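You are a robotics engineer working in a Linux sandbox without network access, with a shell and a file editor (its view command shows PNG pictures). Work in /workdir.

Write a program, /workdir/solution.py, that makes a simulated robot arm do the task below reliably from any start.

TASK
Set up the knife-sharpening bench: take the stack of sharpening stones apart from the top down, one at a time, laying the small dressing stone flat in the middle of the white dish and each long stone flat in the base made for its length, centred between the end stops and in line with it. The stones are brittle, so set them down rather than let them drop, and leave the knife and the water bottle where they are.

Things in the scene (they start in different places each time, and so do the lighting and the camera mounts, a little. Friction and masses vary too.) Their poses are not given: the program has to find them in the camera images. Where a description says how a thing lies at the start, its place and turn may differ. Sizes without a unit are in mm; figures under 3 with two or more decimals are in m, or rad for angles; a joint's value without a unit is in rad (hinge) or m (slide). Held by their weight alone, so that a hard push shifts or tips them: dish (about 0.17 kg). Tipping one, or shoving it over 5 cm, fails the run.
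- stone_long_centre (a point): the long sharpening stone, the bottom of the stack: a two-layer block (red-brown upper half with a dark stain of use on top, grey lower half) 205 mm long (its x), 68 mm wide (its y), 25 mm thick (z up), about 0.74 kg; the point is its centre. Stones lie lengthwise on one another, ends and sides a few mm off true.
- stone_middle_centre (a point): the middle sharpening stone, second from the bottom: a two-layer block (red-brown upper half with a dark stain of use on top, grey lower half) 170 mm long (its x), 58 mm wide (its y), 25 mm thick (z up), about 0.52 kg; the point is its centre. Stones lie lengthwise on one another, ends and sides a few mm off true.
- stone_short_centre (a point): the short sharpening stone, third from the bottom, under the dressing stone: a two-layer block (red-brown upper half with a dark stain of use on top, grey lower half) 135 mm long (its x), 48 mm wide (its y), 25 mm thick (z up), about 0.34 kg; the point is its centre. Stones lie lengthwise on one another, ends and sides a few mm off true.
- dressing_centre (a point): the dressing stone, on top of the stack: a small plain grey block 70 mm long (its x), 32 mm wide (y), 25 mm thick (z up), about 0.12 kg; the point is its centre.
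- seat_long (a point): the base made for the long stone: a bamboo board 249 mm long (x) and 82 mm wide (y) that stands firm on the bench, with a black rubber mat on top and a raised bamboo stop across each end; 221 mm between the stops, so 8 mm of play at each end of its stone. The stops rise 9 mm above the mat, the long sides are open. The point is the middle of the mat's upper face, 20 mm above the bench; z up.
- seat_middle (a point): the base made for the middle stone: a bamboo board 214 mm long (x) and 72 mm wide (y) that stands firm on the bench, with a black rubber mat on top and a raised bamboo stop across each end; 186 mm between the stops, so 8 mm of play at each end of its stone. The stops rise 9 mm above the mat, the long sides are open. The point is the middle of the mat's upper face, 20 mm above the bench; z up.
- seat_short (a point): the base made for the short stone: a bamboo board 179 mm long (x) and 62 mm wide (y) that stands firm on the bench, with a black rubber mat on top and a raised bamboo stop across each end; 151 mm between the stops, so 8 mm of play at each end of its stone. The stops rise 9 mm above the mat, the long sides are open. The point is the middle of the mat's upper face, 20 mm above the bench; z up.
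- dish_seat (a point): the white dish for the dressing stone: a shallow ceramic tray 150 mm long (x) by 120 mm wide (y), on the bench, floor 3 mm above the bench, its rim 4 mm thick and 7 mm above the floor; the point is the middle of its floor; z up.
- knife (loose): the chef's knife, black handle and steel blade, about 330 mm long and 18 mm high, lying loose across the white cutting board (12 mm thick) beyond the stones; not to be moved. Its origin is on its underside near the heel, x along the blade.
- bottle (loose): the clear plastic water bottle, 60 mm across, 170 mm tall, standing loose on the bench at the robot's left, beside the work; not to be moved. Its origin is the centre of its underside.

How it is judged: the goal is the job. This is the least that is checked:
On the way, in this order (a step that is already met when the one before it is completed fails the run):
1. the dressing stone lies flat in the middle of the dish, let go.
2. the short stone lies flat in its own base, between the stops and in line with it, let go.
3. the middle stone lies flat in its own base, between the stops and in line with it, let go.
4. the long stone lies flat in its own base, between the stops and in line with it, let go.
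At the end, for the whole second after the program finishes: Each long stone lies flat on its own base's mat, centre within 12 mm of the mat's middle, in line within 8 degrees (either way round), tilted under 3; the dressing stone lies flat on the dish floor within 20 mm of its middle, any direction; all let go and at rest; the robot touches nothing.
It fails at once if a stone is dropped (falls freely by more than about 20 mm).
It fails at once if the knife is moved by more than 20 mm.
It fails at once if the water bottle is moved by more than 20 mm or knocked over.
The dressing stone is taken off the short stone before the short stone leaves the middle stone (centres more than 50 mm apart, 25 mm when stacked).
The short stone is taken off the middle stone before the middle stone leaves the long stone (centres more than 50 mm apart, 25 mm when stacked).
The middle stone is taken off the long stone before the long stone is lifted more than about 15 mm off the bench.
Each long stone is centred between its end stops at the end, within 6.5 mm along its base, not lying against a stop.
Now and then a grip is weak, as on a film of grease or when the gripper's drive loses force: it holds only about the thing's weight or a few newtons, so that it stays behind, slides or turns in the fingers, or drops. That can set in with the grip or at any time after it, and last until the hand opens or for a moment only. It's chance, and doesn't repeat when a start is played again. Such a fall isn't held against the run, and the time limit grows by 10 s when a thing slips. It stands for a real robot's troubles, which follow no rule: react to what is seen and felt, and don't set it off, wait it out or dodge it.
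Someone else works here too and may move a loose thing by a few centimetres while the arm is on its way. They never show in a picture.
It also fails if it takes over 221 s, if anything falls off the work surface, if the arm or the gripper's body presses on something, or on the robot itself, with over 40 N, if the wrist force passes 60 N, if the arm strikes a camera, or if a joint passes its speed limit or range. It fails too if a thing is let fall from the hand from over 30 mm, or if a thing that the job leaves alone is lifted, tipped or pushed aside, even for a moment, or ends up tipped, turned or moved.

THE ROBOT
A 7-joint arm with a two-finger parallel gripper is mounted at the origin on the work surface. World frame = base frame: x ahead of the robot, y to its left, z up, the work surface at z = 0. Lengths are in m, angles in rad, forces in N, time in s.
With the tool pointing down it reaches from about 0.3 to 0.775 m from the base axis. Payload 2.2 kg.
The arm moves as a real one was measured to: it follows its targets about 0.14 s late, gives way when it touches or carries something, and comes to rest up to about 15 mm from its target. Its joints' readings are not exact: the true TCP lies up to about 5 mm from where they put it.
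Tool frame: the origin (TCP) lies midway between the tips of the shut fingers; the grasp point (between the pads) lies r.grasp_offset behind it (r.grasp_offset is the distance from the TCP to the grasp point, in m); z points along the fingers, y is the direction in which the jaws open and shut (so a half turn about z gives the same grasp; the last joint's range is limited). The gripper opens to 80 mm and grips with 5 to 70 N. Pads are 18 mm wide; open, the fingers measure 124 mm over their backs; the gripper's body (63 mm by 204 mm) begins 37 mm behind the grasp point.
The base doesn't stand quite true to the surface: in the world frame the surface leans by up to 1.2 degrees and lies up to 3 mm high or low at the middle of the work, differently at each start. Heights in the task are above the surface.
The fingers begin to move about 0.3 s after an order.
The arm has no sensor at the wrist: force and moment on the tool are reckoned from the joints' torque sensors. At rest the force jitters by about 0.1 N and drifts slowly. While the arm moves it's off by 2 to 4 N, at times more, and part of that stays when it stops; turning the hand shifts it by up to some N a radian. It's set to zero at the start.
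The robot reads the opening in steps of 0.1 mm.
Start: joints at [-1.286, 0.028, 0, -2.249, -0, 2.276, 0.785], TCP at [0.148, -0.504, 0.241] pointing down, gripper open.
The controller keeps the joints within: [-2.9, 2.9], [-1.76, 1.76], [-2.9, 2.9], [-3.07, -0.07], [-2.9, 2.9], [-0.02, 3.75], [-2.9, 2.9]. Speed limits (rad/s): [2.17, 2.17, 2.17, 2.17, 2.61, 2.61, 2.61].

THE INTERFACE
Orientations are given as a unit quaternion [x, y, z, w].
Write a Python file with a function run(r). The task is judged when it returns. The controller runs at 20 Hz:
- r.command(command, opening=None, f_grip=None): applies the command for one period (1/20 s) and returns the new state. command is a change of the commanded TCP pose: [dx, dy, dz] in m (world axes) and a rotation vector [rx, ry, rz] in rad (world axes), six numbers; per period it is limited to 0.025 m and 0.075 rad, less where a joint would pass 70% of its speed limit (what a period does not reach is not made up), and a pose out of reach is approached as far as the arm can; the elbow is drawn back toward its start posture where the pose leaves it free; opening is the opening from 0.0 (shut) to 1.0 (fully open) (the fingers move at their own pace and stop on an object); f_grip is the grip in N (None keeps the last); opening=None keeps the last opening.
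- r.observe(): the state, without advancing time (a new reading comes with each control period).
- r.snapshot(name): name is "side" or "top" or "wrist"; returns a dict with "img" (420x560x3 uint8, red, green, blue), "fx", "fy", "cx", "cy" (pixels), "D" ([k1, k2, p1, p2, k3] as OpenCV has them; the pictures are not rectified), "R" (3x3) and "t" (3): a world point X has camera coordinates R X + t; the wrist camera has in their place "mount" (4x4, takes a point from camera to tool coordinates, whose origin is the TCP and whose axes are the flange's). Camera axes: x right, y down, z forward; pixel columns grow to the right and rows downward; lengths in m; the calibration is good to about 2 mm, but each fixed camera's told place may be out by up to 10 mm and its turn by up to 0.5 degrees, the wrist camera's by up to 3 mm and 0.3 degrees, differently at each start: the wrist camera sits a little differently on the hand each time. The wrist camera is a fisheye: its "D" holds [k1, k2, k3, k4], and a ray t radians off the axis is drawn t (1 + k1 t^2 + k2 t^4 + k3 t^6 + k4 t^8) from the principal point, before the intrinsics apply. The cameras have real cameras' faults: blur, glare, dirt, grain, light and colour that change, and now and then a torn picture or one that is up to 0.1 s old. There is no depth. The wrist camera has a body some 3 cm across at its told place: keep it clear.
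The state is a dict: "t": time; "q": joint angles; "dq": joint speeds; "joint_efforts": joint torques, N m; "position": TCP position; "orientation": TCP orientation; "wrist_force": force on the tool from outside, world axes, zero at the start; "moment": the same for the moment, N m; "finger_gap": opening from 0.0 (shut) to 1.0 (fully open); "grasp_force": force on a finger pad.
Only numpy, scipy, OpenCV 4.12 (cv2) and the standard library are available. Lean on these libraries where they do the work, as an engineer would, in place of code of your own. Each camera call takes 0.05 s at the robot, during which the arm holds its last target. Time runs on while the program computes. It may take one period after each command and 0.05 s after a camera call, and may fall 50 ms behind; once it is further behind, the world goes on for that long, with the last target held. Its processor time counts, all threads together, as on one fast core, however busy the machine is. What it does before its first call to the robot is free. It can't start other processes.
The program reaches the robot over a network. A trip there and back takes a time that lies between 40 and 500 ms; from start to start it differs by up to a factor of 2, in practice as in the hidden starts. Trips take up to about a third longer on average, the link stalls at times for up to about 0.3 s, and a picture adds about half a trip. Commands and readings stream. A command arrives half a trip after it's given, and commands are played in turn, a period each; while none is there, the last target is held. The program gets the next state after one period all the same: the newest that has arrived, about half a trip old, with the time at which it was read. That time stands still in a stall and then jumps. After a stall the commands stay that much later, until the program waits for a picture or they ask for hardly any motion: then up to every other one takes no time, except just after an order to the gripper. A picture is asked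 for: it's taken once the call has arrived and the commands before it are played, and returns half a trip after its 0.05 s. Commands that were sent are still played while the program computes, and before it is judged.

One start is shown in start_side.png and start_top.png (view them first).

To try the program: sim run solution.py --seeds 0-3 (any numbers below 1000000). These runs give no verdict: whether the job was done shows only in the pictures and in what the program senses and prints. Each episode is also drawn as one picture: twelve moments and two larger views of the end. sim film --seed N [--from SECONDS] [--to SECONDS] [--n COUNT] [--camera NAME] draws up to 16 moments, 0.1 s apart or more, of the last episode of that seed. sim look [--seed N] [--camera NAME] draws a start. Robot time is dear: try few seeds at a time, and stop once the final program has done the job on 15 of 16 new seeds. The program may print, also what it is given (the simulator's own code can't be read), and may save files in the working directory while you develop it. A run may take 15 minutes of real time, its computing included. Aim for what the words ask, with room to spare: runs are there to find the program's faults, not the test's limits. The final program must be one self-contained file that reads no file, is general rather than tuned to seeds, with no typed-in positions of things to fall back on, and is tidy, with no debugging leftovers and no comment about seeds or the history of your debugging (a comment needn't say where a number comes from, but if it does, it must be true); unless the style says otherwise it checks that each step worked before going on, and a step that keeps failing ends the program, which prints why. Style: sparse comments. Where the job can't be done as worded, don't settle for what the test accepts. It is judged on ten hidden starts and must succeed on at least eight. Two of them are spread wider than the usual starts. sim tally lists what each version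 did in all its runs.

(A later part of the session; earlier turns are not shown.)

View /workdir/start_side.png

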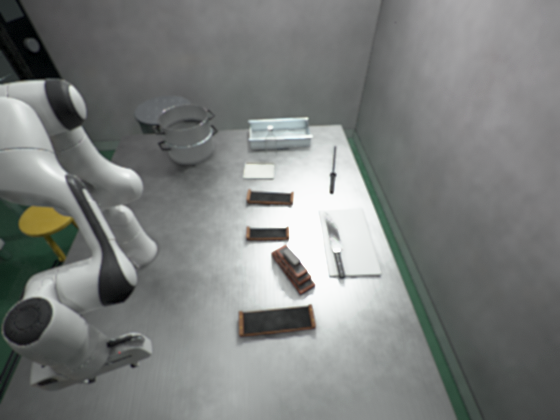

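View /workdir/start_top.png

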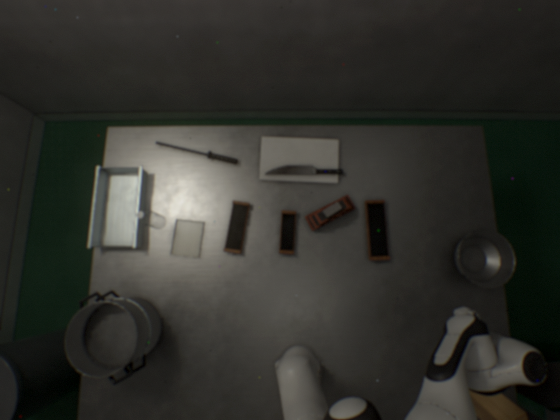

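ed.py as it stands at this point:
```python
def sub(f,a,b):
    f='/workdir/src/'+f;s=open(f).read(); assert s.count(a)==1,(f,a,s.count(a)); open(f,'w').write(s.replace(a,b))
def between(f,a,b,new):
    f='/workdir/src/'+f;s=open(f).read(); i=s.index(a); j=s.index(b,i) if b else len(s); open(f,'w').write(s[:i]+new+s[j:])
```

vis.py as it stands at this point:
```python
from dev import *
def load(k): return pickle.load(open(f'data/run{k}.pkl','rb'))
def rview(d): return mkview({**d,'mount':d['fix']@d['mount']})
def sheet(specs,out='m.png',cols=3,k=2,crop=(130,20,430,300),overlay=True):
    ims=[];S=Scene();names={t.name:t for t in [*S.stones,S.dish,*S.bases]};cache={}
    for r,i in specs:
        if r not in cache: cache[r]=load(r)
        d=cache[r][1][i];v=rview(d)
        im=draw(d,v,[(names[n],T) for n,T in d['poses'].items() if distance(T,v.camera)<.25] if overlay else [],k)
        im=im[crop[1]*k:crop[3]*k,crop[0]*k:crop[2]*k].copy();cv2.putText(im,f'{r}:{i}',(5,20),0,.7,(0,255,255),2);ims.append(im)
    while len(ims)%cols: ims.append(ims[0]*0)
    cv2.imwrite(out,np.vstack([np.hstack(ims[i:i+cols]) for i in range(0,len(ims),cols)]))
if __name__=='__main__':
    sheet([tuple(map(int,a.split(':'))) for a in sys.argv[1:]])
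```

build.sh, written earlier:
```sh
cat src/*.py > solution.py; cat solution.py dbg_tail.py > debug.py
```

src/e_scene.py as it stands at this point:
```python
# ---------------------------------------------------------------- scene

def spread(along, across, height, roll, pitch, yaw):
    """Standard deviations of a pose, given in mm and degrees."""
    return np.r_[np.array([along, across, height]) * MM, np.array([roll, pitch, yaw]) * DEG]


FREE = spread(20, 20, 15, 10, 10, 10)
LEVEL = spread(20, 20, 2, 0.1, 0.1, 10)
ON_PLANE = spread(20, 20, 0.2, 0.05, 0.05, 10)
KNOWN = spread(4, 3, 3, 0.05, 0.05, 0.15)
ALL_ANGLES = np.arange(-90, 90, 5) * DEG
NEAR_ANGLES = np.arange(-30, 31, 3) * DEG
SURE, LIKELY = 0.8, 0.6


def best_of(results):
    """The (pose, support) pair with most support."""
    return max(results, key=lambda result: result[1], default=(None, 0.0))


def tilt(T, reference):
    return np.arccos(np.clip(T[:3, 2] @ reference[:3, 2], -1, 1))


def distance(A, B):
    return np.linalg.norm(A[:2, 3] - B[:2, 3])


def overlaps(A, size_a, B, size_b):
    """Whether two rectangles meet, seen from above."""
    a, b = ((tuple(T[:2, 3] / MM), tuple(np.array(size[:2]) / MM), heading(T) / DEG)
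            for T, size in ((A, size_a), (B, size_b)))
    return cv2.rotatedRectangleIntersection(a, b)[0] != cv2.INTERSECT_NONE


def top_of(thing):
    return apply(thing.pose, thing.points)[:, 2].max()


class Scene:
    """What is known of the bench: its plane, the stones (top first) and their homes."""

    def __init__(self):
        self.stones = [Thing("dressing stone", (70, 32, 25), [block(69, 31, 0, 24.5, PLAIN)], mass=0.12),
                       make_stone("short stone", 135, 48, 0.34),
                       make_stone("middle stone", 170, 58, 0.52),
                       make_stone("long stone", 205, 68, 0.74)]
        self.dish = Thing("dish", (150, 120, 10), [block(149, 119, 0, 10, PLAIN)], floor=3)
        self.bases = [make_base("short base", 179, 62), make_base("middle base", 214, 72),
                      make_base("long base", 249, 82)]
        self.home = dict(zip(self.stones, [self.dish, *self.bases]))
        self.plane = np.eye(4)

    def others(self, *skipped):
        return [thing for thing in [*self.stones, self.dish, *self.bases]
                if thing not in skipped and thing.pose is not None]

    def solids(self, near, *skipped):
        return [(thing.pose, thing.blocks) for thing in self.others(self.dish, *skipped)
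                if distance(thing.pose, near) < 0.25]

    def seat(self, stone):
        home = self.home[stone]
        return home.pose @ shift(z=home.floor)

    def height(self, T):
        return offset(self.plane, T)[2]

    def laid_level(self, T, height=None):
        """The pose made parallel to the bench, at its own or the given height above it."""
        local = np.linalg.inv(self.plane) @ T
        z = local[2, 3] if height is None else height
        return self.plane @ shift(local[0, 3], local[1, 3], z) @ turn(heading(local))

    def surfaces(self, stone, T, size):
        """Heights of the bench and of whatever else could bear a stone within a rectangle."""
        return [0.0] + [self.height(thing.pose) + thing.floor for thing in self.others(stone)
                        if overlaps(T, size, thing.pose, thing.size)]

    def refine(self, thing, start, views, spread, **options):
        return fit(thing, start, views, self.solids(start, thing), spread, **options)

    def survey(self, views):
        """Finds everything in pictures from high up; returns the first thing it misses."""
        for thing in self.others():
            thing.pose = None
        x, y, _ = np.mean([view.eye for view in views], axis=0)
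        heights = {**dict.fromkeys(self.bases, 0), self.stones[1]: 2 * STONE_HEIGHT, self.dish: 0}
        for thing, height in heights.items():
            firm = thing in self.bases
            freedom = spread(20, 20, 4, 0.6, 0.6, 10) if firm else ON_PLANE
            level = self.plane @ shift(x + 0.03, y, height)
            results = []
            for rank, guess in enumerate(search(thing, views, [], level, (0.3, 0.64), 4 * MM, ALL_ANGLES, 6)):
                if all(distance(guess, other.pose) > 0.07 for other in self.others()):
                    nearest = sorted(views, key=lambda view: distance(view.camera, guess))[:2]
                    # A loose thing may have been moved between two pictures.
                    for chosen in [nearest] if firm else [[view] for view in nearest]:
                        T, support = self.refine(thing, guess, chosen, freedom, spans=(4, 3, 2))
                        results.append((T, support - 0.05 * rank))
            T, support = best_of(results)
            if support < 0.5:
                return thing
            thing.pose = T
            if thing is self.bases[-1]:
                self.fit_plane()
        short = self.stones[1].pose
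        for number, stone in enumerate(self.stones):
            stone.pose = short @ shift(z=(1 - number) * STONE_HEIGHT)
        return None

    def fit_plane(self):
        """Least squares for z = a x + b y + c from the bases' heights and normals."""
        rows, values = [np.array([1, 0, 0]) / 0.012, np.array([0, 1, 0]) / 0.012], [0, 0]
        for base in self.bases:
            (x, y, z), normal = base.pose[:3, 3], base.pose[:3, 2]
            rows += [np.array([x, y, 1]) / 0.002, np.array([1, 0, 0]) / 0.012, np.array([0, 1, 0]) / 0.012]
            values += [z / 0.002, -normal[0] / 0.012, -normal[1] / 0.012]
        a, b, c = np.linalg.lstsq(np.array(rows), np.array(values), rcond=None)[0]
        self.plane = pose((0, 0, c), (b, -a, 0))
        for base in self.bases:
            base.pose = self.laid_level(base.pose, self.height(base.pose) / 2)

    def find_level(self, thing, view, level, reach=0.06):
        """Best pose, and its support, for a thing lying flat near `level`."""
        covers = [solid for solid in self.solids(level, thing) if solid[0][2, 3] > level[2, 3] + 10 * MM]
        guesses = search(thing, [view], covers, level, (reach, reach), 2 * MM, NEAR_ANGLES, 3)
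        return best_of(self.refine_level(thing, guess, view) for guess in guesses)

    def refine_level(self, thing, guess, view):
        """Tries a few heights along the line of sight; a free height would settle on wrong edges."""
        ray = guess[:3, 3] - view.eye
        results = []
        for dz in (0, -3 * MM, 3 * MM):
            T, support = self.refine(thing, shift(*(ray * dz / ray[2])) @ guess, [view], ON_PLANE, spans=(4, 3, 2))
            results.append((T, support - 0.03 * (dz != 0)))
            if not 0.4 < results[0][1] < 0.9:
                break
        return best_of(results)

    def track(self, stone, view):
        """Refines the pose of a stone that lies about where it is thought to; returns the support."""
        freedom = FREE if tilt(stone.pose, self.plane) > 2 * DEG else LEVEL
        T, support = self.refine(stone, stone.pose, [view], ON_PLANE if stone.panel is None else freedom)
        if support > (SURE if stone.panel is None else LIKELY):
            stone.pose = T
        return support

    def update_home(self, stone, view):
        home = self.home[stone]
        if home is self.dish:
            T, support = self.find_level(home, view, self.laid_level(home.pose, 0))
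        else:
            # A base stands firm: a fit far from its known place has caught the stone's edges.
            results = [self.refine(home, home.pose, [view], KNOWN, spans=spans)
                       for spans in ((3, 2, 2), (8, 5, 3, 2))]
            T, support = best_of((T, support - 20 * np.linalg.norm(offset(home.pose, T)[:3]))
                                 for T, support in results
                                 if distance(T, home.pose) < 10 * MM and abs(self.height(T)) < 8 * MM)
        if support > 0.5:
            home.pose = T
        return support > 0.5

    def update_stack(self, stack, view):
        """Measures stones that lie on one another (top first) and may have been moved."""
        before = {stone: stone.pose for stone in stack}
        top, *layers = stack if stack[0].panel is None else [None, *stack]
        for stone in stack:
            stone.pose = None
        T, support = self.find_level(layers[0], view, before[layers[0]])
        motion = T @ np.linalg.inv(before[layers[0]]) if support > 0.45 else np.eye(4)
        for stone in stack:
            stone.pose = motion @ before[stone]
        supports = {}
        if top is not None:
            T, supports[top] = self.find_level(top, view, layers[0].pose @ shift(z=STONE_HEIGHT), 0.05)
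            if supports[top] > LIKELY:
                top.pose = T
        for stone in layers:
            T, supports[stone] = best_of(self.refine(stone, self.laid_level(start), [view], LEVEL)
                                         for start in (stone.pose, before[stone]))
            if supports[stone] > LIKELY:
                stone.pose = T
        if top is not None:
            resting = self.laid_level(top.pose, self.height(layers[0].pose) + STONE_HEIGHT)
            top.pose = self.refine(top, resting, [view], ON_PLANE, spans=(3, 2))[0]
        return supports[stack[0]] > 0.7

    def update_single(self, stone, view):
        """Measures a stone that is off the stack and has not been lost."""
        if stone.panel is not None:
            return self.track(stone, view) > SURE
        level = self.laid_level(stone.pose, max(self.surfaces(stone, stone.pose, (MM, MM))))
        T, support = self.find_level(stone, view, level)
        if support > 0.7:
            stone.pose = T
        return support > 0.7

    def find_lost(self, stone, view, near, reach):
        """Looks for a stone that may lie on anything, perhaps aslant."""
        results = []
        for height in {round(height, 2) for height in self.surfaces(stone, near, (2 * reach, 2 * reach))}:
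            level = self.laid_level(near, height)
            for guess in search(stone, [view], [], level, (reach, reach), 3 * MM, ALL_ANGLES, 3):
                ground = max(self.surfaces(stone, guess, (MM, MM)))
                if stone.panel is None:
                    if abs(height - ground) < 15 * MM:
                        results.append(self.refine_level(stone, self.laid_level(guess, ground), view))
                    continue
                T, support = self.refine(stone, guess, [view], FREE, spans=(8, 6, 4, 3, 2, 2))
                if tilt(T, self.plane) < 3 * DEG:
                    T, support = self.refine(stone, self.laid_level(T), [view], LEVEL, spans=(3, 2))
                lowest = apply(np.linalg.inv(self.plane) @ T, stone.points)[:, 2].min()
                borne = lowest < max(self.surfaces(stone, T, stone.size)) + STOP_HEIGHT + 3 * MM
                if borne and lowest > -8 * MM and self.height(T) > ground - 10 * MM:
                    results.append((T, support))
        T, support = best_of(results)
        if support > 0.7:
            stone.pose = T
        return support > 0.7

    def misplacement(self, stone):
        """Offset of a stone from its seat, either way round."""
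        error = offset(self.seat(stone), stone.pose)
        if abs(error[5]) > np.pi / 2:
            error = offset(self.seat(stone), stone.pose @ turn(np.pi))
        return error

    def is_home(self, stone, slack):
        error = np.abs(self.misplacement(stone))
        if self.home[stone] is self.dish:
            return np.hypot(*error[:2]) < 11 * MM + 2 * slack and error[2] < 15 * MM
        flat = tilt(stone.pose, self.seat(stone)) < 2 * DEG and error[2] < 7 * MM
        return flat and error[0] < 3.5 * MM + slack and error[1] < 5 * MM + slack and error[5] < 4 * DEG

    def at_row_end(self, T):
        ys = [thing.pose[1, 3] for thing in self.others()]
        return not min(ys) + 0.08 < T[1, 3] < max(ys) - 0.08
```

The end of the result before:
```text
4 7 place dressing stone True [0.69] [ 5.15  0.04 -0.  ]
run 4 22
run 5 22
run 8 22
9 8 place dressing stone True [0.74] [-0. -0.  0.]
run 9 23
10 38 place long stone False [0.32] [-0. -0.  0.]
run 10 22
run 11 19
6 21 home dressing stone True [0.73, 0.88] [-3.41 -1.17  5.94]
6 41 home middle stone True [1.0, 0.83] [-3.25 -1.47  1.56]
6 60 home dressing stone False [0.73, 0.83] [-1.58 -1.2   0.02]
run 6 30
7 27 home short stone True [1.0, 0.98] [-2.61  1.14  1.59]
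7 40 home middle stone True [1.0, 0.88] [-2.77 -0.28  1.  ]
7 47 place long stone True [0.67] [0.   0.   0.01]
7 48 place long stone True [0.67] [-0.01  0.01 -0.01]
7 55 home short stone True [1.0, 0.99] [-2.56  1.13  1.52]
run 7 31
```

```bash
cd /workdir; python3 - <<'E'
from ed import *
sub('e_scene.py','''        if support > 0.7:
            stone.pose = T
        return support > 0.7

    def find_lost''','''        if support > LIKELY:
            stone.pose = T
        return support > LIKELY

    def find_lost''')
E
sh build.sh; cat > drop_tail.py <<'E'
def _drops(plan):
    f=Job.place
    def place(self,stone):
        k=self.scene.stones.index(stone)
        if k not in plan: return f(self,stone)
        on,dx,dy,yaw,z=plan.pop(k);sc=self.scene
        ref=[sc.dish,*sc.bases][on].pose
        opts=[ref@shift(dx*MM,dy*MM,z*MM)@turn(yaw*DEG+a)@np.linalg.inv(self.grip) for a in (0,np.pi)]
        g=min(opts,key=lambda T:effort(self.arm.plan,T))
        self.carry(stone,g);self.arm.move(g,speed=.1);self.arm.hold(.5)
        self.arm.holding=None;self.arm.set_fingers(.08);self.arm.hold(1.2)
        raise Slipped('TEST DROP')
    Job.place=place
E
(cat debug.py drop_tail.py; echo "_drops({0:(0,0,58,0,14),2:(2,25,0,6,33)})") > dropA.py
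(cat debug.py drop_tail.py; echo "_drops({1:(0,-10,85,75,14),3:(3,0,46,4,24)})") > dropB.py
(cat debug.py drop_tail.py; echo "_drops({1:(3,0,20,70,25),3:(3,-130,40,50,32)})") > dropC.py
sim run dropA.py --seeds 4; sim run dropB.py --seeds 4;  sim run dropC.py --seeds 9
```

```text
seed 4: ran (176.44 s, 3.41 s of it while the program computed)
  peaks (forces smoothed over 0.04 s; joint_speed as a share of its limit): {'wrist_N': 19.42, 'joint_speed': 0.46}
  printed:
    25 s, dressing stone: TEST DROP.
    38 s, dressing stone: the fingers did not close on it.
    97 s, middle stone: it fell out of the fingers.
    117 s, middle stone: TEST DROP.
    All four stones are in place.
    log 12
      64.6 HOME dressing stone True [ 5.4 -3.5  3.   0.  -0.  -1.3]
      88.9 HOME short stone True [-0.7  0.4  1.3 -0.   0.  -0.2]
     122.8 HOME middle stone False [21.3  2.7  5.3 -0.  -0.   6.4]
     140.2 HOME middle stone True [-0.2  1.3  1.6  0.   0.  -0.3]
     165.3 HOME long stone True [-0.2  1.7  1.6  0.   0.  -0.4]
     168.3 HOME short stone True [-0.5  0.9  1.7 -0.   0.  -0.1]
     170.9 HOME middle stone True [-0.3  1.4  1.8 -0.   0.  -0.4]
     174.6 HOME dressing stone True [ 5.7 -2.2 -0.  -0.  -0.  -0.7]
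seed 4 drawn, picture: /workdir/pics/film_17_4.png
1 run
seed 4: ran (226.02 s, 4.93 s of it while the program computed)
  peaks (forces smoothed over 0.04 s; joint_speed as a share of its limit): {'wrist_N': 13.64, 'joint_speed': 0.49}
  printed:
    51 s, short stone: TEST DROP.
    117 s, long stone: TEST DROP.
    135 s, long stone: it slid in the fingers.
    155 s, long stone: it slid in the fingers.
    176 s, long stone: it slid in the fingers.
    196 s, long stone: it slid in the fingers.
    216 s, long stone: it slid in the fingers.
    Stopped: the long stone could not be put in its place.
    log 13
      34.4 HOME dressing stone True [  0.7   0.5  -2.9   0.   -0.  -16. ]
      77.2 HOME short stone True [ 0.3 -0.7  1.3  0.   0.   0.1]
     101.6 HOME middle stone True [-0.7  0.4  1.3 -0.   0.  -0.2]
seed 4 drawn, picture: /workdir/pics/film_18_4.png
1 run
seed 9: ran (201.07 s, 4.94 s of it while the program computed)
  peaks (forces smoothed over 0.04 s; joint_speed as a share of its limit): {'wrist_N': 21.7, 'joint_speed': 0.46}; upsets: ['dish was moved 22 mm at 29.4 s']
  printed:
    61 s, short stone: TEST DROP.
    128 s, long stone: it slid in the fingers.
    145 s, long stone: TEST DROP.
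    163 s, long stone: it slid in the fingers.
    All four stones are in place.
    log 14
      45.2 HOME dressing stone True [ -3.    1.    3.2   0.   -0.  -44.4]
      89.8 HOME short stone True [-0.6 -0.2  2.4  0.   0.  -0.1]
     113.9 HOME middle stone True [ 0.5 -2.3  1.5  0.   0.   0.2]
     199.1 HOME long stone True [ 1.1  5.7  1.7  0.   0.  -0.9]
seed 9 drawn, picture: /workdir/pics/film_19_9.png
1 run
```

```bash
cd /workdir; f(){ grep -E "LOOK|grip (T|F)|HOME|loose|fit track" data/run$1.txt | cut -c1-175 | awk -v a=$2 -v b=$3 '$1>a && $1<b'; }; f 13 117 158; echo; f 14 120 200; echo; f 12 25 50; echo; f 12 90 104
```

```bash
cd /workdir; python3 - <<'E'
from vis import *
def ks(r,a,b): return [(r,i) for i,l in enumerate([l for l in open(f'data/run{r}.txt') if ' LOOK' in l]) if a<float(l.split()[0])<b]
sheet(ks(13,120,135)[:6]+ks(12,30,39)[:3],cols=3,k=2,crop=(130,20,430,300))
E
```

View /workdir/m.png

```text
 121.1 LOOK 39 view_from_above tool [315.  472.4 205.4   1.3   0.2  -3.7] err [1.5 4.  3.3 1.3 0.1 0. ] F [ 3.3  0.4 -0.1] bias [ 0.5  0.8 -4.3] gap 80.0 gf 0
 121.1     loose long stone True [376.2 466.   10.6 -21.7   1.   -7.1]
 123.4 LOOK 40 view_from_above tool [308.7 481.6 135.    0.6   0.1  -7.2] err [ 1.   1.7 -0.   0.6  0.   0. ] F [ 2.6 -1.6 -0.5] bias [ 1.4  1.  -3.6] gap 80.0 gf 0
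 123.4     loose long stone True [376.5 466.7  10.8 -21.4   0.7  -7.1]
 123.4 HOME long stone False [ -7.5  58.2  -7.6 -21.4   0.5   0.6]
 127.0 LOOK 41 pick tool [378.3 475.7  46.2  -7.7   0.8  -7.1] err [0.4 1.  0.  0.3 0.  0.1] F [ 3.6 -1.4 -0.5] bias [ 1.8  0.8 -4. ] gap 80.0 gf 0
 127.0     fit track long stone [377.  466.1  12.  -22.    1.3  -7.2] d [ 0.5 -1.   0.9 -0.6  0.5  0.2] 1.00
 129.0 LOOK 42 pick tool [377.8 470.7  22.   -7.9   1.2  -7.4] err [ 0.   0.1  0.6  0.1 -0.  -0.1] F [ 2.6 -0.1  0.7] bias [ 2.   0.9 -4.1] gap 80.0 gf 0
 129.0     fit track long stone [377.  466.3  11.7 -21.5   1.6  -7.2] d [-0.   0.3 -0.1  0.5  0.3  0.1] 1.00
 131.5 LOOK 43 lift tool [376.8 469.4  40.9  -8.1   1.4  -7.4] err [-1.  -1.2 -0.5 -0.1  0.1 -0.2] F [ 2.9 -0.6 -8.1] bias [ 2.   0.9 -4.1] gap 69.4 gf 58
 131.5   grip True [  1.8   1.  -17.6  -0.    0.3   0.2] to seat [-6.2 59.5  4.9 -8.1  1.5  0.5]
 133.4 LOOK 44 touch_down tool [376.5 469.1  29.2  -8.    1.4  -7.4] err [-0.2 -0.3  3.8  0.  -0.   0.1] F [ 3.5 -0.6 -5. ] bias [ 1.1 -0.2 -4.4] gap 69.4 gf 58
 139.2 LOOK 45 view_from_above tool [309.8 478.7 136.3   0.2  -0.2  -7.2] err [ 1.5  2.1  1.3  0.1 -0.2  0.1] F [ 3.7 -0.4  0.1] bias [ 1.1 -0.2 -4.4] gap 80.0 gf 0
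 139.2     fit track long stone [373.4 477.9  11.5   0.    0.2  -9.4] d [-5.6  9.7 -0.3 -0.   0.  -2.2] 0.34
 141.3 LOOK 46 view_from_above tool [309.3 477.4 205.8   0.1  -0.1  -7.4] err [ 1.   0.9  1.2  0.1 -0.2 -0.2] F [ 3.6 -1.1 -0.1] bias [ 1.8  1.1 -3.9] gap 80.0 gf 0
 141.3     loose long stone True [373.4 474.8  10.  -18.4   0.6 -11.9]
 143.5 LOOK 47 view_from_above tool [307.1 492.8 134.    0.   -0.1 -11.9] err [ 1.2 -0.5 -1.   0.  -0.1  0.1] F [ 2.4 -0.7  0.8] bias [ 2.   1.5 -3.4] gap 80.0 gf 0
 143.5     loose long stone True [373.7 475.3  10.3 -18.6   0.2 -11.8]
 143.5 HOME long stone False [-11.4  66.3  -8.1 -18.6   0.8  -4.1]
 147.2 LOOK 48 pick tool [374.4 483.   46.2  -7.8   0.6 -11.7] err [-1.   0.3 -0.2  0.2  0.3  0.1] F [ 3.4 -0.2  0.4] bias [ 2.3  1.2 -3.9] gap 80.0 gf 0
 147.2     fit track long stone [373.8 474.7  11.1 -19.    0.3 -11.9] d [ 0.2 -0.8  0.6 -0.4  0.1 -0.1] 1.00
 149.1 LOOK 49 pick tool [373.7 479.   21.5  -8.    0.5 -11.8] err [-1.   0.3 -0.1  0.   0.2  0.1] F [2.8 1.  2.1] bias [ 2.2  1.  -4. ] gap 80.0 gf 0
 149.1     fit track long stone [373.6 474.8  12.  -19.8   0.4 -12. ] d [-0.2 -0.3  0.8 -0.8  0.1 -0.1] 1.00
 151.7 LOOK 50 lift tool [372.9 477.5  40.8  -8.1   0.6 -12. ] err [-1.8 -1.3 -0.8 -0.1  0.3 -0.1] F [ 3.2 -0.  -9.6] bias [ 2.2  1.  -4. ] gap 68.0 gf 59
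 151.7   grip True [  1.4  -0.1 -16.2   0.   -0.1  -0.1] to seat [-11.5  65.9   6.4  -8.1   0.7  -4.4]
 153.7 LOOK 51 touch_down tool [372.3 476.9  30.1  -8.2   0.7 -12. ] err [-0.5 -0.6  6.1 -0.1  0.   0.1] F [ 2.9  0.3 -4.8] bias [ 1.2 -0.2 -4.4] gap 68.0 gf 59

 121.0 LOOK 42 pick tool [470.6 -16.3   6.7   0.1   0.3 -12.3] err [-0.3  1.  -0.2  0.4 -0.  -0.5] F [-1.6  2.2 -1.8] bias [ 2.1  0.5 -3.8] gap 80.0 gf 0
 121.0     fit track long stone [470.8 -18.6  -1.4  -0.2   0.3 -11.7] d [ 0.2 -0.  -0.3 -0.   0.   0.1] 1.00
 123.8 LOOK 43 lift tool [470.1 -17.9  30.3  -0.1   0.2 -11.8] err [-0.8 -0.6  3.5  0.1 -0.  -0. ] F [-0.4  1.3 -7.8] bias [ 2.1  0.5 -3.8] gap 67.1 gf 60
 123.8   grip True [ -0.1  -1.6 -12.7  -0.   -0.    0.1] to seat [-22.4 210.   -0.3   0.1   0.  -18.1]
 126.2 LOOK 44 touch_down tool [469.3 -17.6  11.4   0.1   0.2 -12. ] err [-0.7  0.3  4.2  0.2 -0.1 -0.1] F [-2.2  1.1 -3.6] bias [ 1.1  0.4 -0.7] gap 67.1 gf 60
 131.2 LOOK 45 view_from_above tool [401.4  -5.6  69.2  -0.    0.1 -11.9] err [ 0.8 -2.1 -2.4  0.   0.1 -0. ] F [-1.1  1.8 -1.5] bias [ 1.1  0.4 -0.7] gap 80.0 gf 0
 131.2     fit track long stone [467.  -18.4  -0.6  -0.2   0.2 -12.1] d [-1.9  0.3  0.8 -0.   0.  -0.2] 1.00
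 131.2 HOME long stone False [-24.8 211.3 -18.5  -0.    0.  -18.4]
 133.6 LOOK 46 pick tool [467.5 -15.7  30.3  -0.1   0.1 -12.3] err [ 0.1  1.4 -2.1  0.1 -0.1 -0.2] F [-1.4  2.3 -0.5] bias [ 1.9 -0.1 -2. ] gap 80.0 gf 0
 133.6     fit track long stone [468.5 -19.1  -1.2  -0.2   0.2 -11.9] d [ 1.6 -0.3 -0.6 -0.   0.   0.1] 1.00
 135.6 LOOK 47 pick tool [468.6 -17.    6.1  -0.2   0.3 -12.1] err [-0.2  0.8 -0.7  0.1  0.  -0.1] F [-1.2  0.9  0.3] bias [ 1.9  0.4 -3.2] gap 80.0 gf 0
 135.6     fit track long stone [468.7 -19.1  -1.4  -0.2   0.3 -11.8] d [ 0.2 -0.  -0.2 -0.   0.   0.1] 1.00
 138.4 LOOK 48 lift tool [468.  -19.4  29.9  -0.4   0.2 -12. ] err [-0.8 -1.6  3.1 -0.2  0.  -0.1] F [-1.1  1.3 -6.9] bias [ 1.9  0.4 -3.2] gap 67.2 gf 60
 138.4   grip True [ 0.6 -1.6 -7.7 -0.  -0.   0.2] to seat [-23.9 208.4   4.3  -0.2   0.1 -18.1]
 148.0 LOOK 49 view_from_above tool [ 424.5 -144.9  194.1   -0.     0.  -123.6] err [ 0.1 -1.3 -2.5  0.   0.   0. ] F [-1.5 -1.4 -1.6] bias [ 1.   0.5 -0.3] gap 80.0 gf 0
 148.0     loose long stone True [ 362.6 -189.3   19.2   27.3   -1.1 -123.8]
 150.5 LOOK 50 view_from_above tool [ 397.9 -131.6  104.2   -0.    -0.  -123.9] err [-0.8 -2.5 -1.9  0.   0.  -0.1] F [-0.6 -1.9 -0.9] bias [ 1.2  0.  -1.7] gap 80.0 gf 0
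 150.5     loose long stone True [ 363.5 -188.6   18.8   26.9   -1.1 -123.6]
 150.5 HOME long stone False [-146.6   53.6   -0.   -25.6  -11.    49.3]
 153.2 LOOK 51 pick tool [ 358.  -184.2   49.8    8.    -0.9 -124.2] err [-0.   0.1 -0.6  0.1 -0.1 -0.6] F [-1.  -0.9 -0.3] bias [ 1.1 -0.6 -2.8] gap 80.0 gf 0
 153.2     fit track long stone [ 363.6 -188.    18.3   27.5   -1.2 -123.7] d [-0.6 -0.5 -0.3  0.6 -0.1 -0. ] 1.00
 155.3 LOOK 52 pick tool [ 360.8 -185.6   24.4    8.    -1.2 -124.2] err [ 0.1  0.3 -0.8 -0.1  0.  -0.4] F [-1.6 -1.2 -0.4] bias [ 1.1 -1.5 -3.3] gap 80.0 gf 0
 155.3     fit track long stone [ 363.6 -188.    18.3   27.2   -0.9 -123.5] d [ 0.   0.  -0.  -0.3  0.3  0. ] 1.00
 158.0 LOOK 53 lift tool [ 359.5 -187.1   49.6    8.2   -1.6 -123.7] err [-1.2 -1.3  4.5 -0.4  0.1  0. ] F [-0.2 -1.2 -6.8] bias [ 1.1 -1.5 -3.3] gap 69.9 gf 60
 158.0   grip False [ 0.1 -1.6 -6.7 -0.   0.5 -0. ] to seat [-151.2   55.7   24.    -8.    -2.8   50. ]
 160.7 LOOK 54 touch_down tool [ 361.6 -181.5   24.6    8.2   -0.6 -124.6] err [ 2.2  5.6  3.5  0.7 -0.6 -0.9] F [-3.  -0.5 -2.2] bias [-0.7  1.4  1.4] gap 69.9 gf 61
 165.8 LOOK 55 view_from_above tool [ 405.2 -120.    87.    -0.1    0.3 -123.8] err [ 3.2  4.6 -4.2  0.3 -0.1  0.7] F [-1.6 -1.7 -1.9] bias [-0.7  1.4  1.4] gap 80.0 gf 0
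 165.8     fit track long stone [ 359.1 -180.5   12.    -0.    -0.3 -124.1] d [ 0.3 -2.  -6.2  0.  -0.   0.5] 0.35
 168.2 LOOK 56 view_from_above tool [ 403.4 -125.4  195.8   -0.2    0.4 -124.4] err [ 1.3 -0.8 -0.9  0.4 -0.1  0.1] F [-1.9 -1.3 -2.1] bias [ 0.4  1.2 -1.3] gap 80.0 gf 0
 168.2     loose long stone True [ 363.1 -185.2   18.6   26.2   -1.4 -124.3]
 170.7 LOOK 57 view_from_above tool [ 398.  -124.6  103.     0.1   -0.6 -124.1] err [-1.9  0.9 -2.6 -0.5  0.2  0.3] F [-1.4 -1.6  0.3] bias [ 1.3  0.6 -1.7] gap 80.0 gf 0
 170.7     loose long stone True [ 364.1 -184.3   18.3   25.9   -1.6 -124.2]
 170.7 HOME long stone False [-145.5   57.9   -0.5  -24.9   -9.9   48.8]
 173.4 LOOK 58 pick tool [ 359.3 -180.3   49.6    8.1   -1.4 -125. ] err [ 0.2 -0.5 -0.4  0.1 -0.2 -0.7] F [-2.6 -0.6 -0.4] bias [ 0.1  1.4 -3. ] gap 80.0 gf 0
 173.4     fit track long stone [ 364.1 -183.9   17.8   26.5   -1.1 -124.2] d [-0.3 -0.4 -0.3  0.6  0.5 -0.2] 1.00
 175.4 LOOK 59 pick tool [ 362.3 -179.6   24.     7.9   -0.6 -123.8] err [ 0.9  2.3 -0.8  0.5 -0.2  0.4] F [-2.1 -1.   1.1] bias [ 0.4  1.2 -3.5] gap 80.0 gf 0
 175.4     fit track long stone [ 364.3 -183.7   17.7   26.2   -1.  -124.1] d [-0.3 -0.  -0.1 -0.3  0.2  0. ] 1.00
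 178.2 LOOK 60 lift tool [ 360.3 -183.8   49.2    8.2   -1.  -124. ] err [-1.1 -1.9  4.5 -0.  -0.2  0.2] F [-1.  -1.8 -6.6] bias [ 0.4  1.2 -3.5] gap 69.9 gf 60
 178.2   grip True [ 2.6 -1.9 -8.4  0.  -0.5 -0.1] to seat [-151.6   57.1   21.8   -8.2   -2.4   49.5]
 183.3 LOOK 61 place tool [ 514.7 -221.5   54.7    0.8    0.4    6.5] err [ 2.2  2.6 -6.7  1.  -0.1  0. ] F [-2.1  2.5 -7.4] bias [-0.8  2.1  0.6] gap 69.9 gf 60
 183.3   grip True [ 4.6 -1.7 -8.3  0.  -0.5  0.1] to seat [ 4.5  2.6 27.9  1.  -0.2  0.2]
 185.2 LOOK 62 place tool [ 510.8 -223.5   43.6    0.1    0.5    6.3] err [ 0.3  1.  -1.2  0.3 -0.1  0.1] F [-0.8  2.5 -6.4] bias [ 0.5  1.8 -1.8] gap 69.9 gf 60
 185.2   grip True [ 0.8 -1.7 -8.4  0.1 -0.5  0.3] to seat [-3.4  0.9 16.7  0.4 -0.1  0.3]
 186.8 LOOK 63 place tool [ 516.3 -222.3   43.3   -0.3    0.7    6.1] err [-0.5  0.1  0.6 -0.  -0.   0. ] F [-0.9  2.5 -7.1] bias [ 0.5  1.7 -2.3] gap 69.9 gf 60
 186.8   grip True [ 1.2 -1.8 -8.4  0.1 -0.5  0.4] to seat [-0.2  0.  18.6  0.  -0.   0.1]
 188.6 LOOK 64 place tool [ 516.1 -222.5   38.    -0.4    0.7    6.1] err [-0.2  0.7  6.3 -0.1  0.   0. ] F [-7.2  4.8  5. ] bias [-0.4  2.  -1.8] gap 69.9 gf 60
 188.6   grip True [ 0.9 -1.8 -8.8  0.1 -0.5  0.2] to seat [-0.5  0.6 12.9 -0.1  0.1 -0.2]
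 190.2 LOOK 65 touch_down tool [ 516.1 -222.5   38.1   -0.5    0.8    6.1] err [-0.5  0.1  4.2 -0.2  0.1 -0.2] F [-3.1  2.7 -2.4] bias [-0.4  2.  -1.8] gap 69.9 gf 60
 194.2 LOOK 66 view_from_above tool [ 449.2 -230.3   87.5    0.3    0.1    6.3] err [ 1.9 -0.2 -1.9  0.3  0.2 -0. ] F [-1.2  1.8 -0.8] bias [-0.4  2.  -1.8] gap 80.0 gf 0
 194.2     fit track long stone [ 516.8 -227.1   20.4   -0.2    0.2    6.4] d [-0.7 -2.8  4.   0.   0.   0.1] 0.63
 196.6 LOOK 67 view_from_above tool [ 448.4 -230.2  196.1    0.2   -0.     6.2] err [ 1.1 -0.  -0.1  0.2 -0.  -0.1] F [-1.2  1.7 -1.7] bias [ 1.2  1.2 -2.4] gap 80.0 gf 0
 196.6     loose long stone True [ 515.9 -218.2   20.6   -0.2    0.2    5.6]
 199.1 LOOK 68 view_from_above tool [ 444.4 -223.6  106.5    0.     0.1    5.8] err [-1.7 -0.4 -2.   0.   0.1  0.2] F [-1.2  2.3 -1.4] bias [ 1.9  0.8 -2.3] gap 80.0 gf 0
 199.1     loose long stone True [ 516.  -218.    20.3   -0.2    0.2    5.7]
 199.1 HOME long stone True [ 1.1  5.7  1.7  0.   0.  -0.9]

  29.2 LOOK 7 view_from_above tool [ 482.2 -366.7  200.7    0.5    0.     4.2] err [-0.3  1.8 -0.1  0.5  0.1 -0.1] F [3.4 0.1 0. ] bias [ 2.1  0.5 -3.1] gap 62.0 gf 0
  29.2     loose dressing stone True [ 548.7 -350.4   -0.3    0.1    0.1    3.8]
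  31.3 LOOK 8 view_from_above tool [ 477.2 -355.7  133.9    0.3   -0.1    4. ] err [-1.6 -0.8 -1.1  0.3 -0.1  0.2] F [ 3.2 -0.1 -0.4] bias [ 2.3  0.6 -2.8] gap 62.0 gf 0
  31.3     loose dressing stone True [ 549.6 -351.3   -0.3    0.1    0.1    4.6]
  31.3 HOME dressing stone False [-1.4 71.4 -6.   0.  -0.   0.5]
  34.9 LOOK 9 pick tool [ 549.7 -350.7   33.6   -0.1    0.4    4.8] err [-0.   0.6 -1.1 -0.2  0.2  0.2] F [ 3.2 -0.2  0.2] bias [ 1.4 -0.2 -3.2] gap 62.0 gf 0
  34.9     fit track dressing stone [ 547.9 -354.7   -0.3    0.1    0.1    1.2] d [-2.  -3.3 -0.  -0.  -0.  -3.5] 0.49
  36.7 LOOK 10 pick tool [ 549.5 -350.3    9.7    0.     0.3    4.8] err [-0.1  1.   0.1 -0.1  0.2  0.2] F [ 3.7 -0.2  0. ] bias [ 1.3 -0.2 -3.7] gap 62.0 gf 0
  42.8 LOOK 11 view_from_above tool [ 480.1 -357.5  135.2   -0.3    0.3    4.4] err [ 0.2 -0.6  0.2 -0.3  0.3 -0.2] F [ 4.6 -0.9  0.5] bias [ 1.3 -0.2 -3.7] gap 62.0 gf 0
  42.8 HOME dressing stone False [-5.1 77.9  0.1  0.  -0.   0.1]
  46.1 LOOK 12 pick tool [ 545.6 -344.5   38.     0.     0.1    4.4] err [ 0.1  0.6 -0.8 -0.  -0.   0.1] F [ 2.4 -0.4  0.3] bias [ 2.1 -0.2 -3.5] gap 62.0 gf 0
  46.1     fit track dressing stone [ 549.7 -346.     5.8    0.1    0.1    4.6] d [ 4.2 -1.3  0.  -0.   0.   0.4] 0.49
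  48.0 LOOK 13 pick tool [ 545.1 -344.4   14.2    0.1    0.2    4.4] err [-0.4  0.6  0.4  0.   0.1  0.1] F [3.4 0.3 0. ] bias [ 2.   0.2 -3.9] gap 62.0 gf 0

  91.3 LOOK 30 view_from_above tool [408.6 169.4  96.3  -0.1   0.4  48.5] err [-0.9 -1.2 -1.  -0.4  0.2 -0.3] F [4.1 0.9 0.7] bias [ 1.5 -0.3 -2.7] gap 78.0 gf 0
  91.3 HOME middle stone False [ 25.9 387.4   0.3  -0.    0.   48.2]
  93.6 LOOK 31 pick tool [456.2 220.8  55.2  -0.4   0.6  48.5] err [ 0.7 -2.2 -1.5 -0.8 -0.1  0.3] F [ 3.4  0.9 -0.5] bias [ 1.3  0.  -2.9] gap 80.0 gf 0
  93.6     fit track middle stone [457.5 223.8  24.2   0.1   0.1  48.1] d [ 2.  -0.8  0.4 -0.   0.  -0.1] 1.00
  95.5 LOOK 32 pick tool [457.5 222.3  31.9  -0.4   0.6  48.4] err [ 0.2 -1.6 -0.3 -0.7 -0.   0.3] F [ 4.6 -0.1  0.7] bias [ 1.5  0.1 -4. ] gap 80.0 gf 0
  95.5     fit track middle stone [457.7 224.2  23.6   0.1   0.1  48.4] d [ 0.4  0.1 -0.6 -0.   0.   0.3] 1.00
 102.2 LOOK 33 view_from_above tool [412.1 174.9 203.   -0.1   0.2  48.4] err [-1.3  1.4  1.4 -0.2  0.1  0.2] F [ 6.   1.1 -0.2] bias [ 1.5  0.1 -4. ] gap 80.0 gf 0
 102.2     loose middle stone True [459.4 219.4  24.2   0.1   0.   48.3]
```

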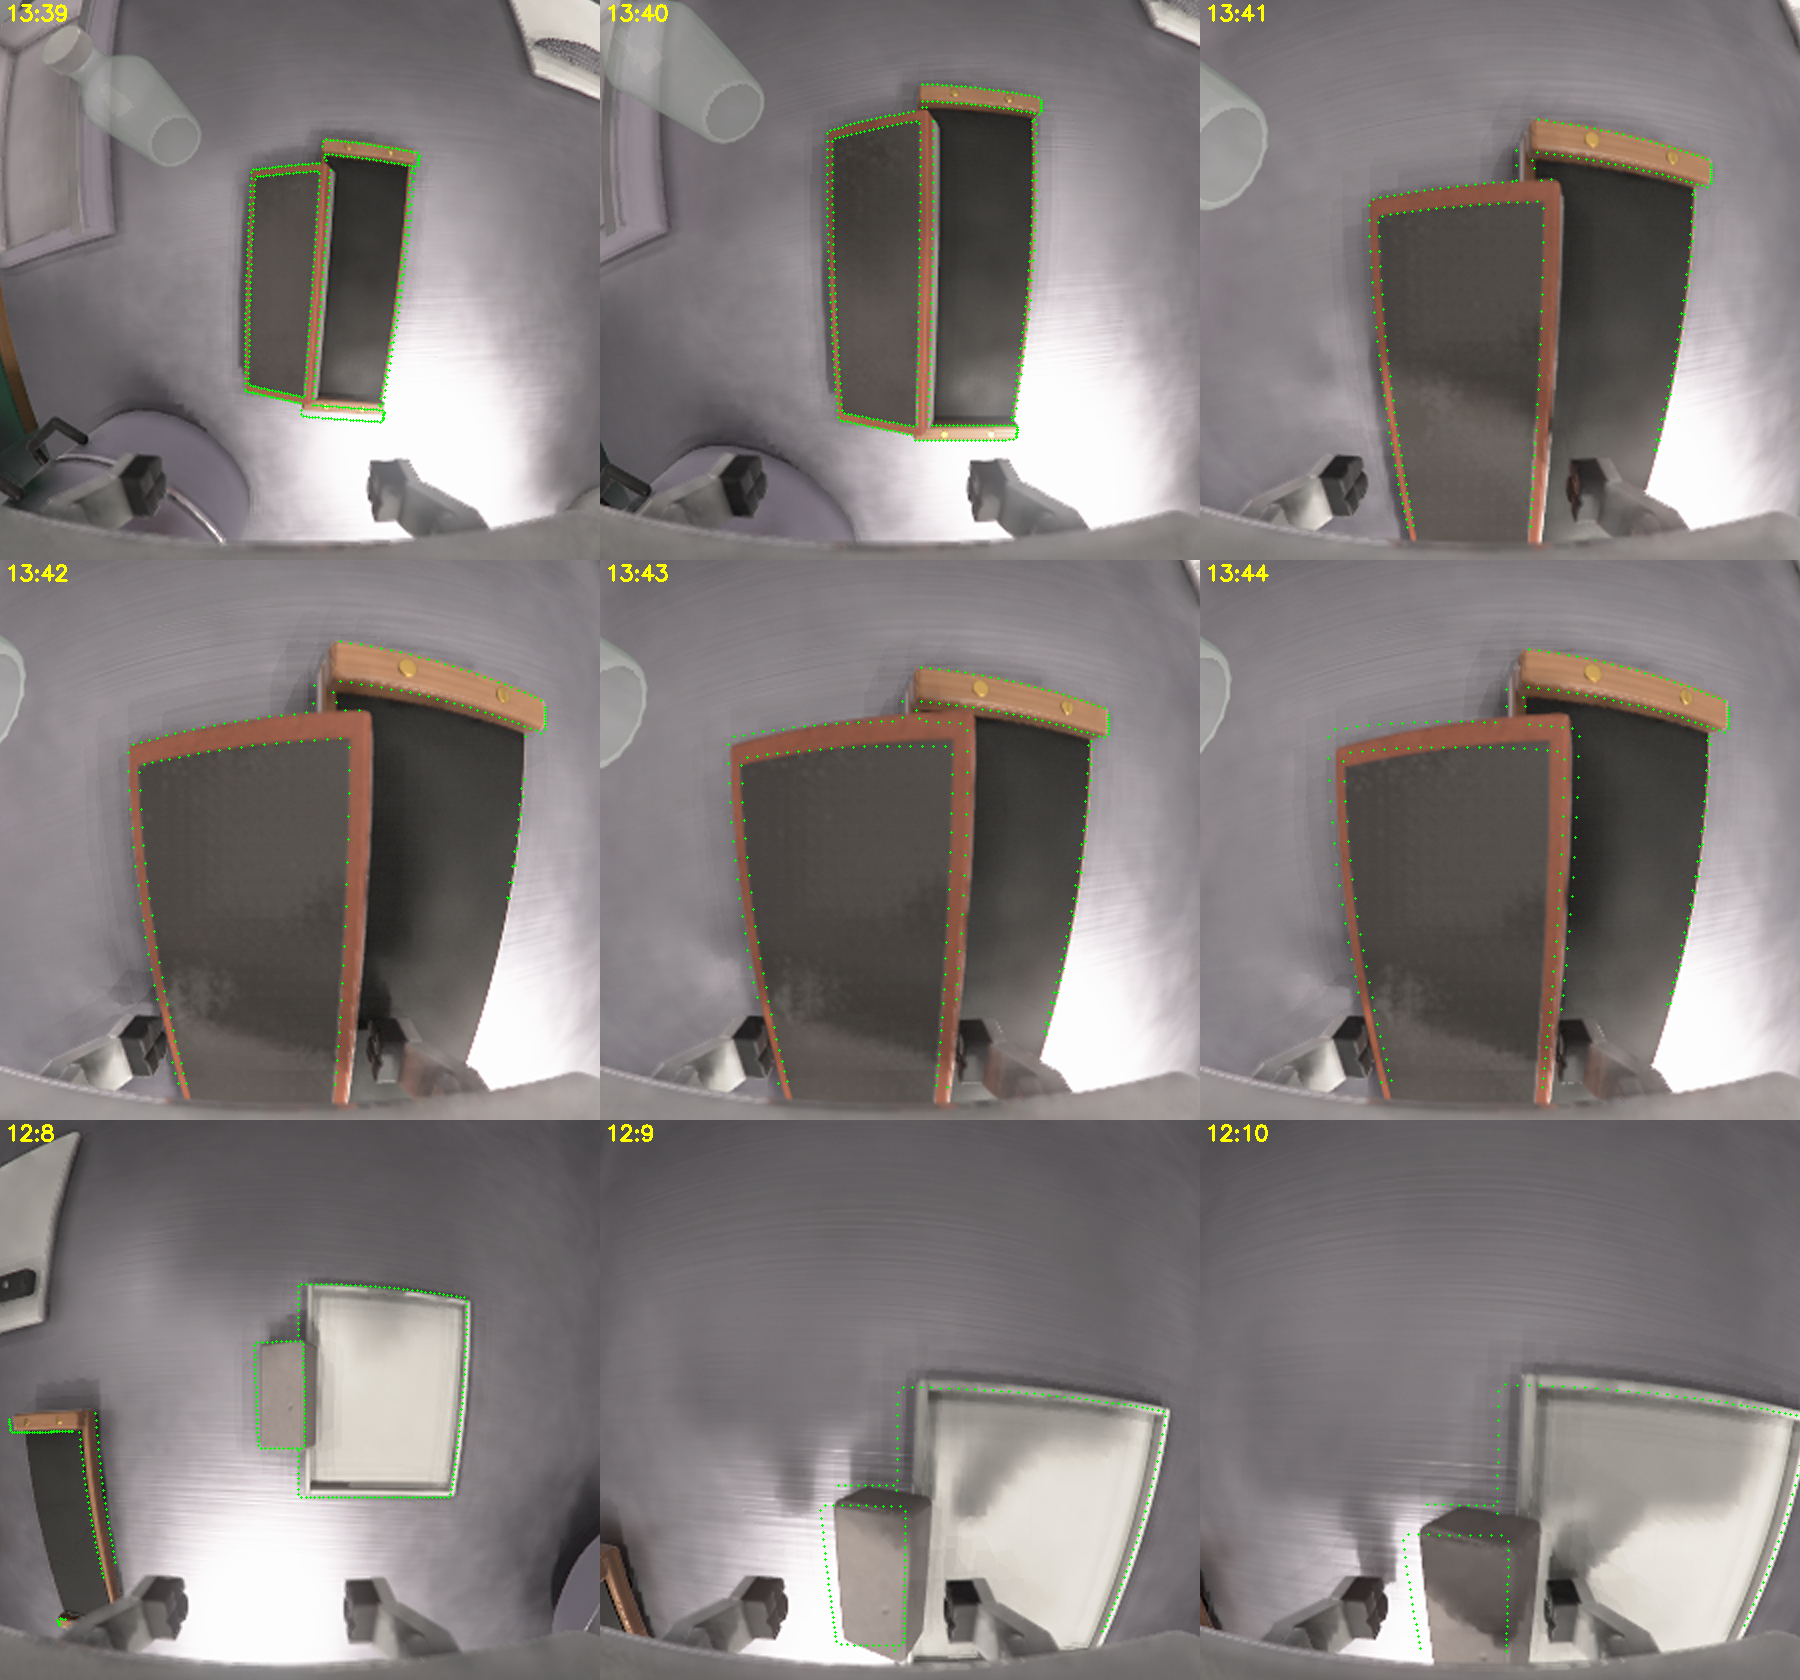

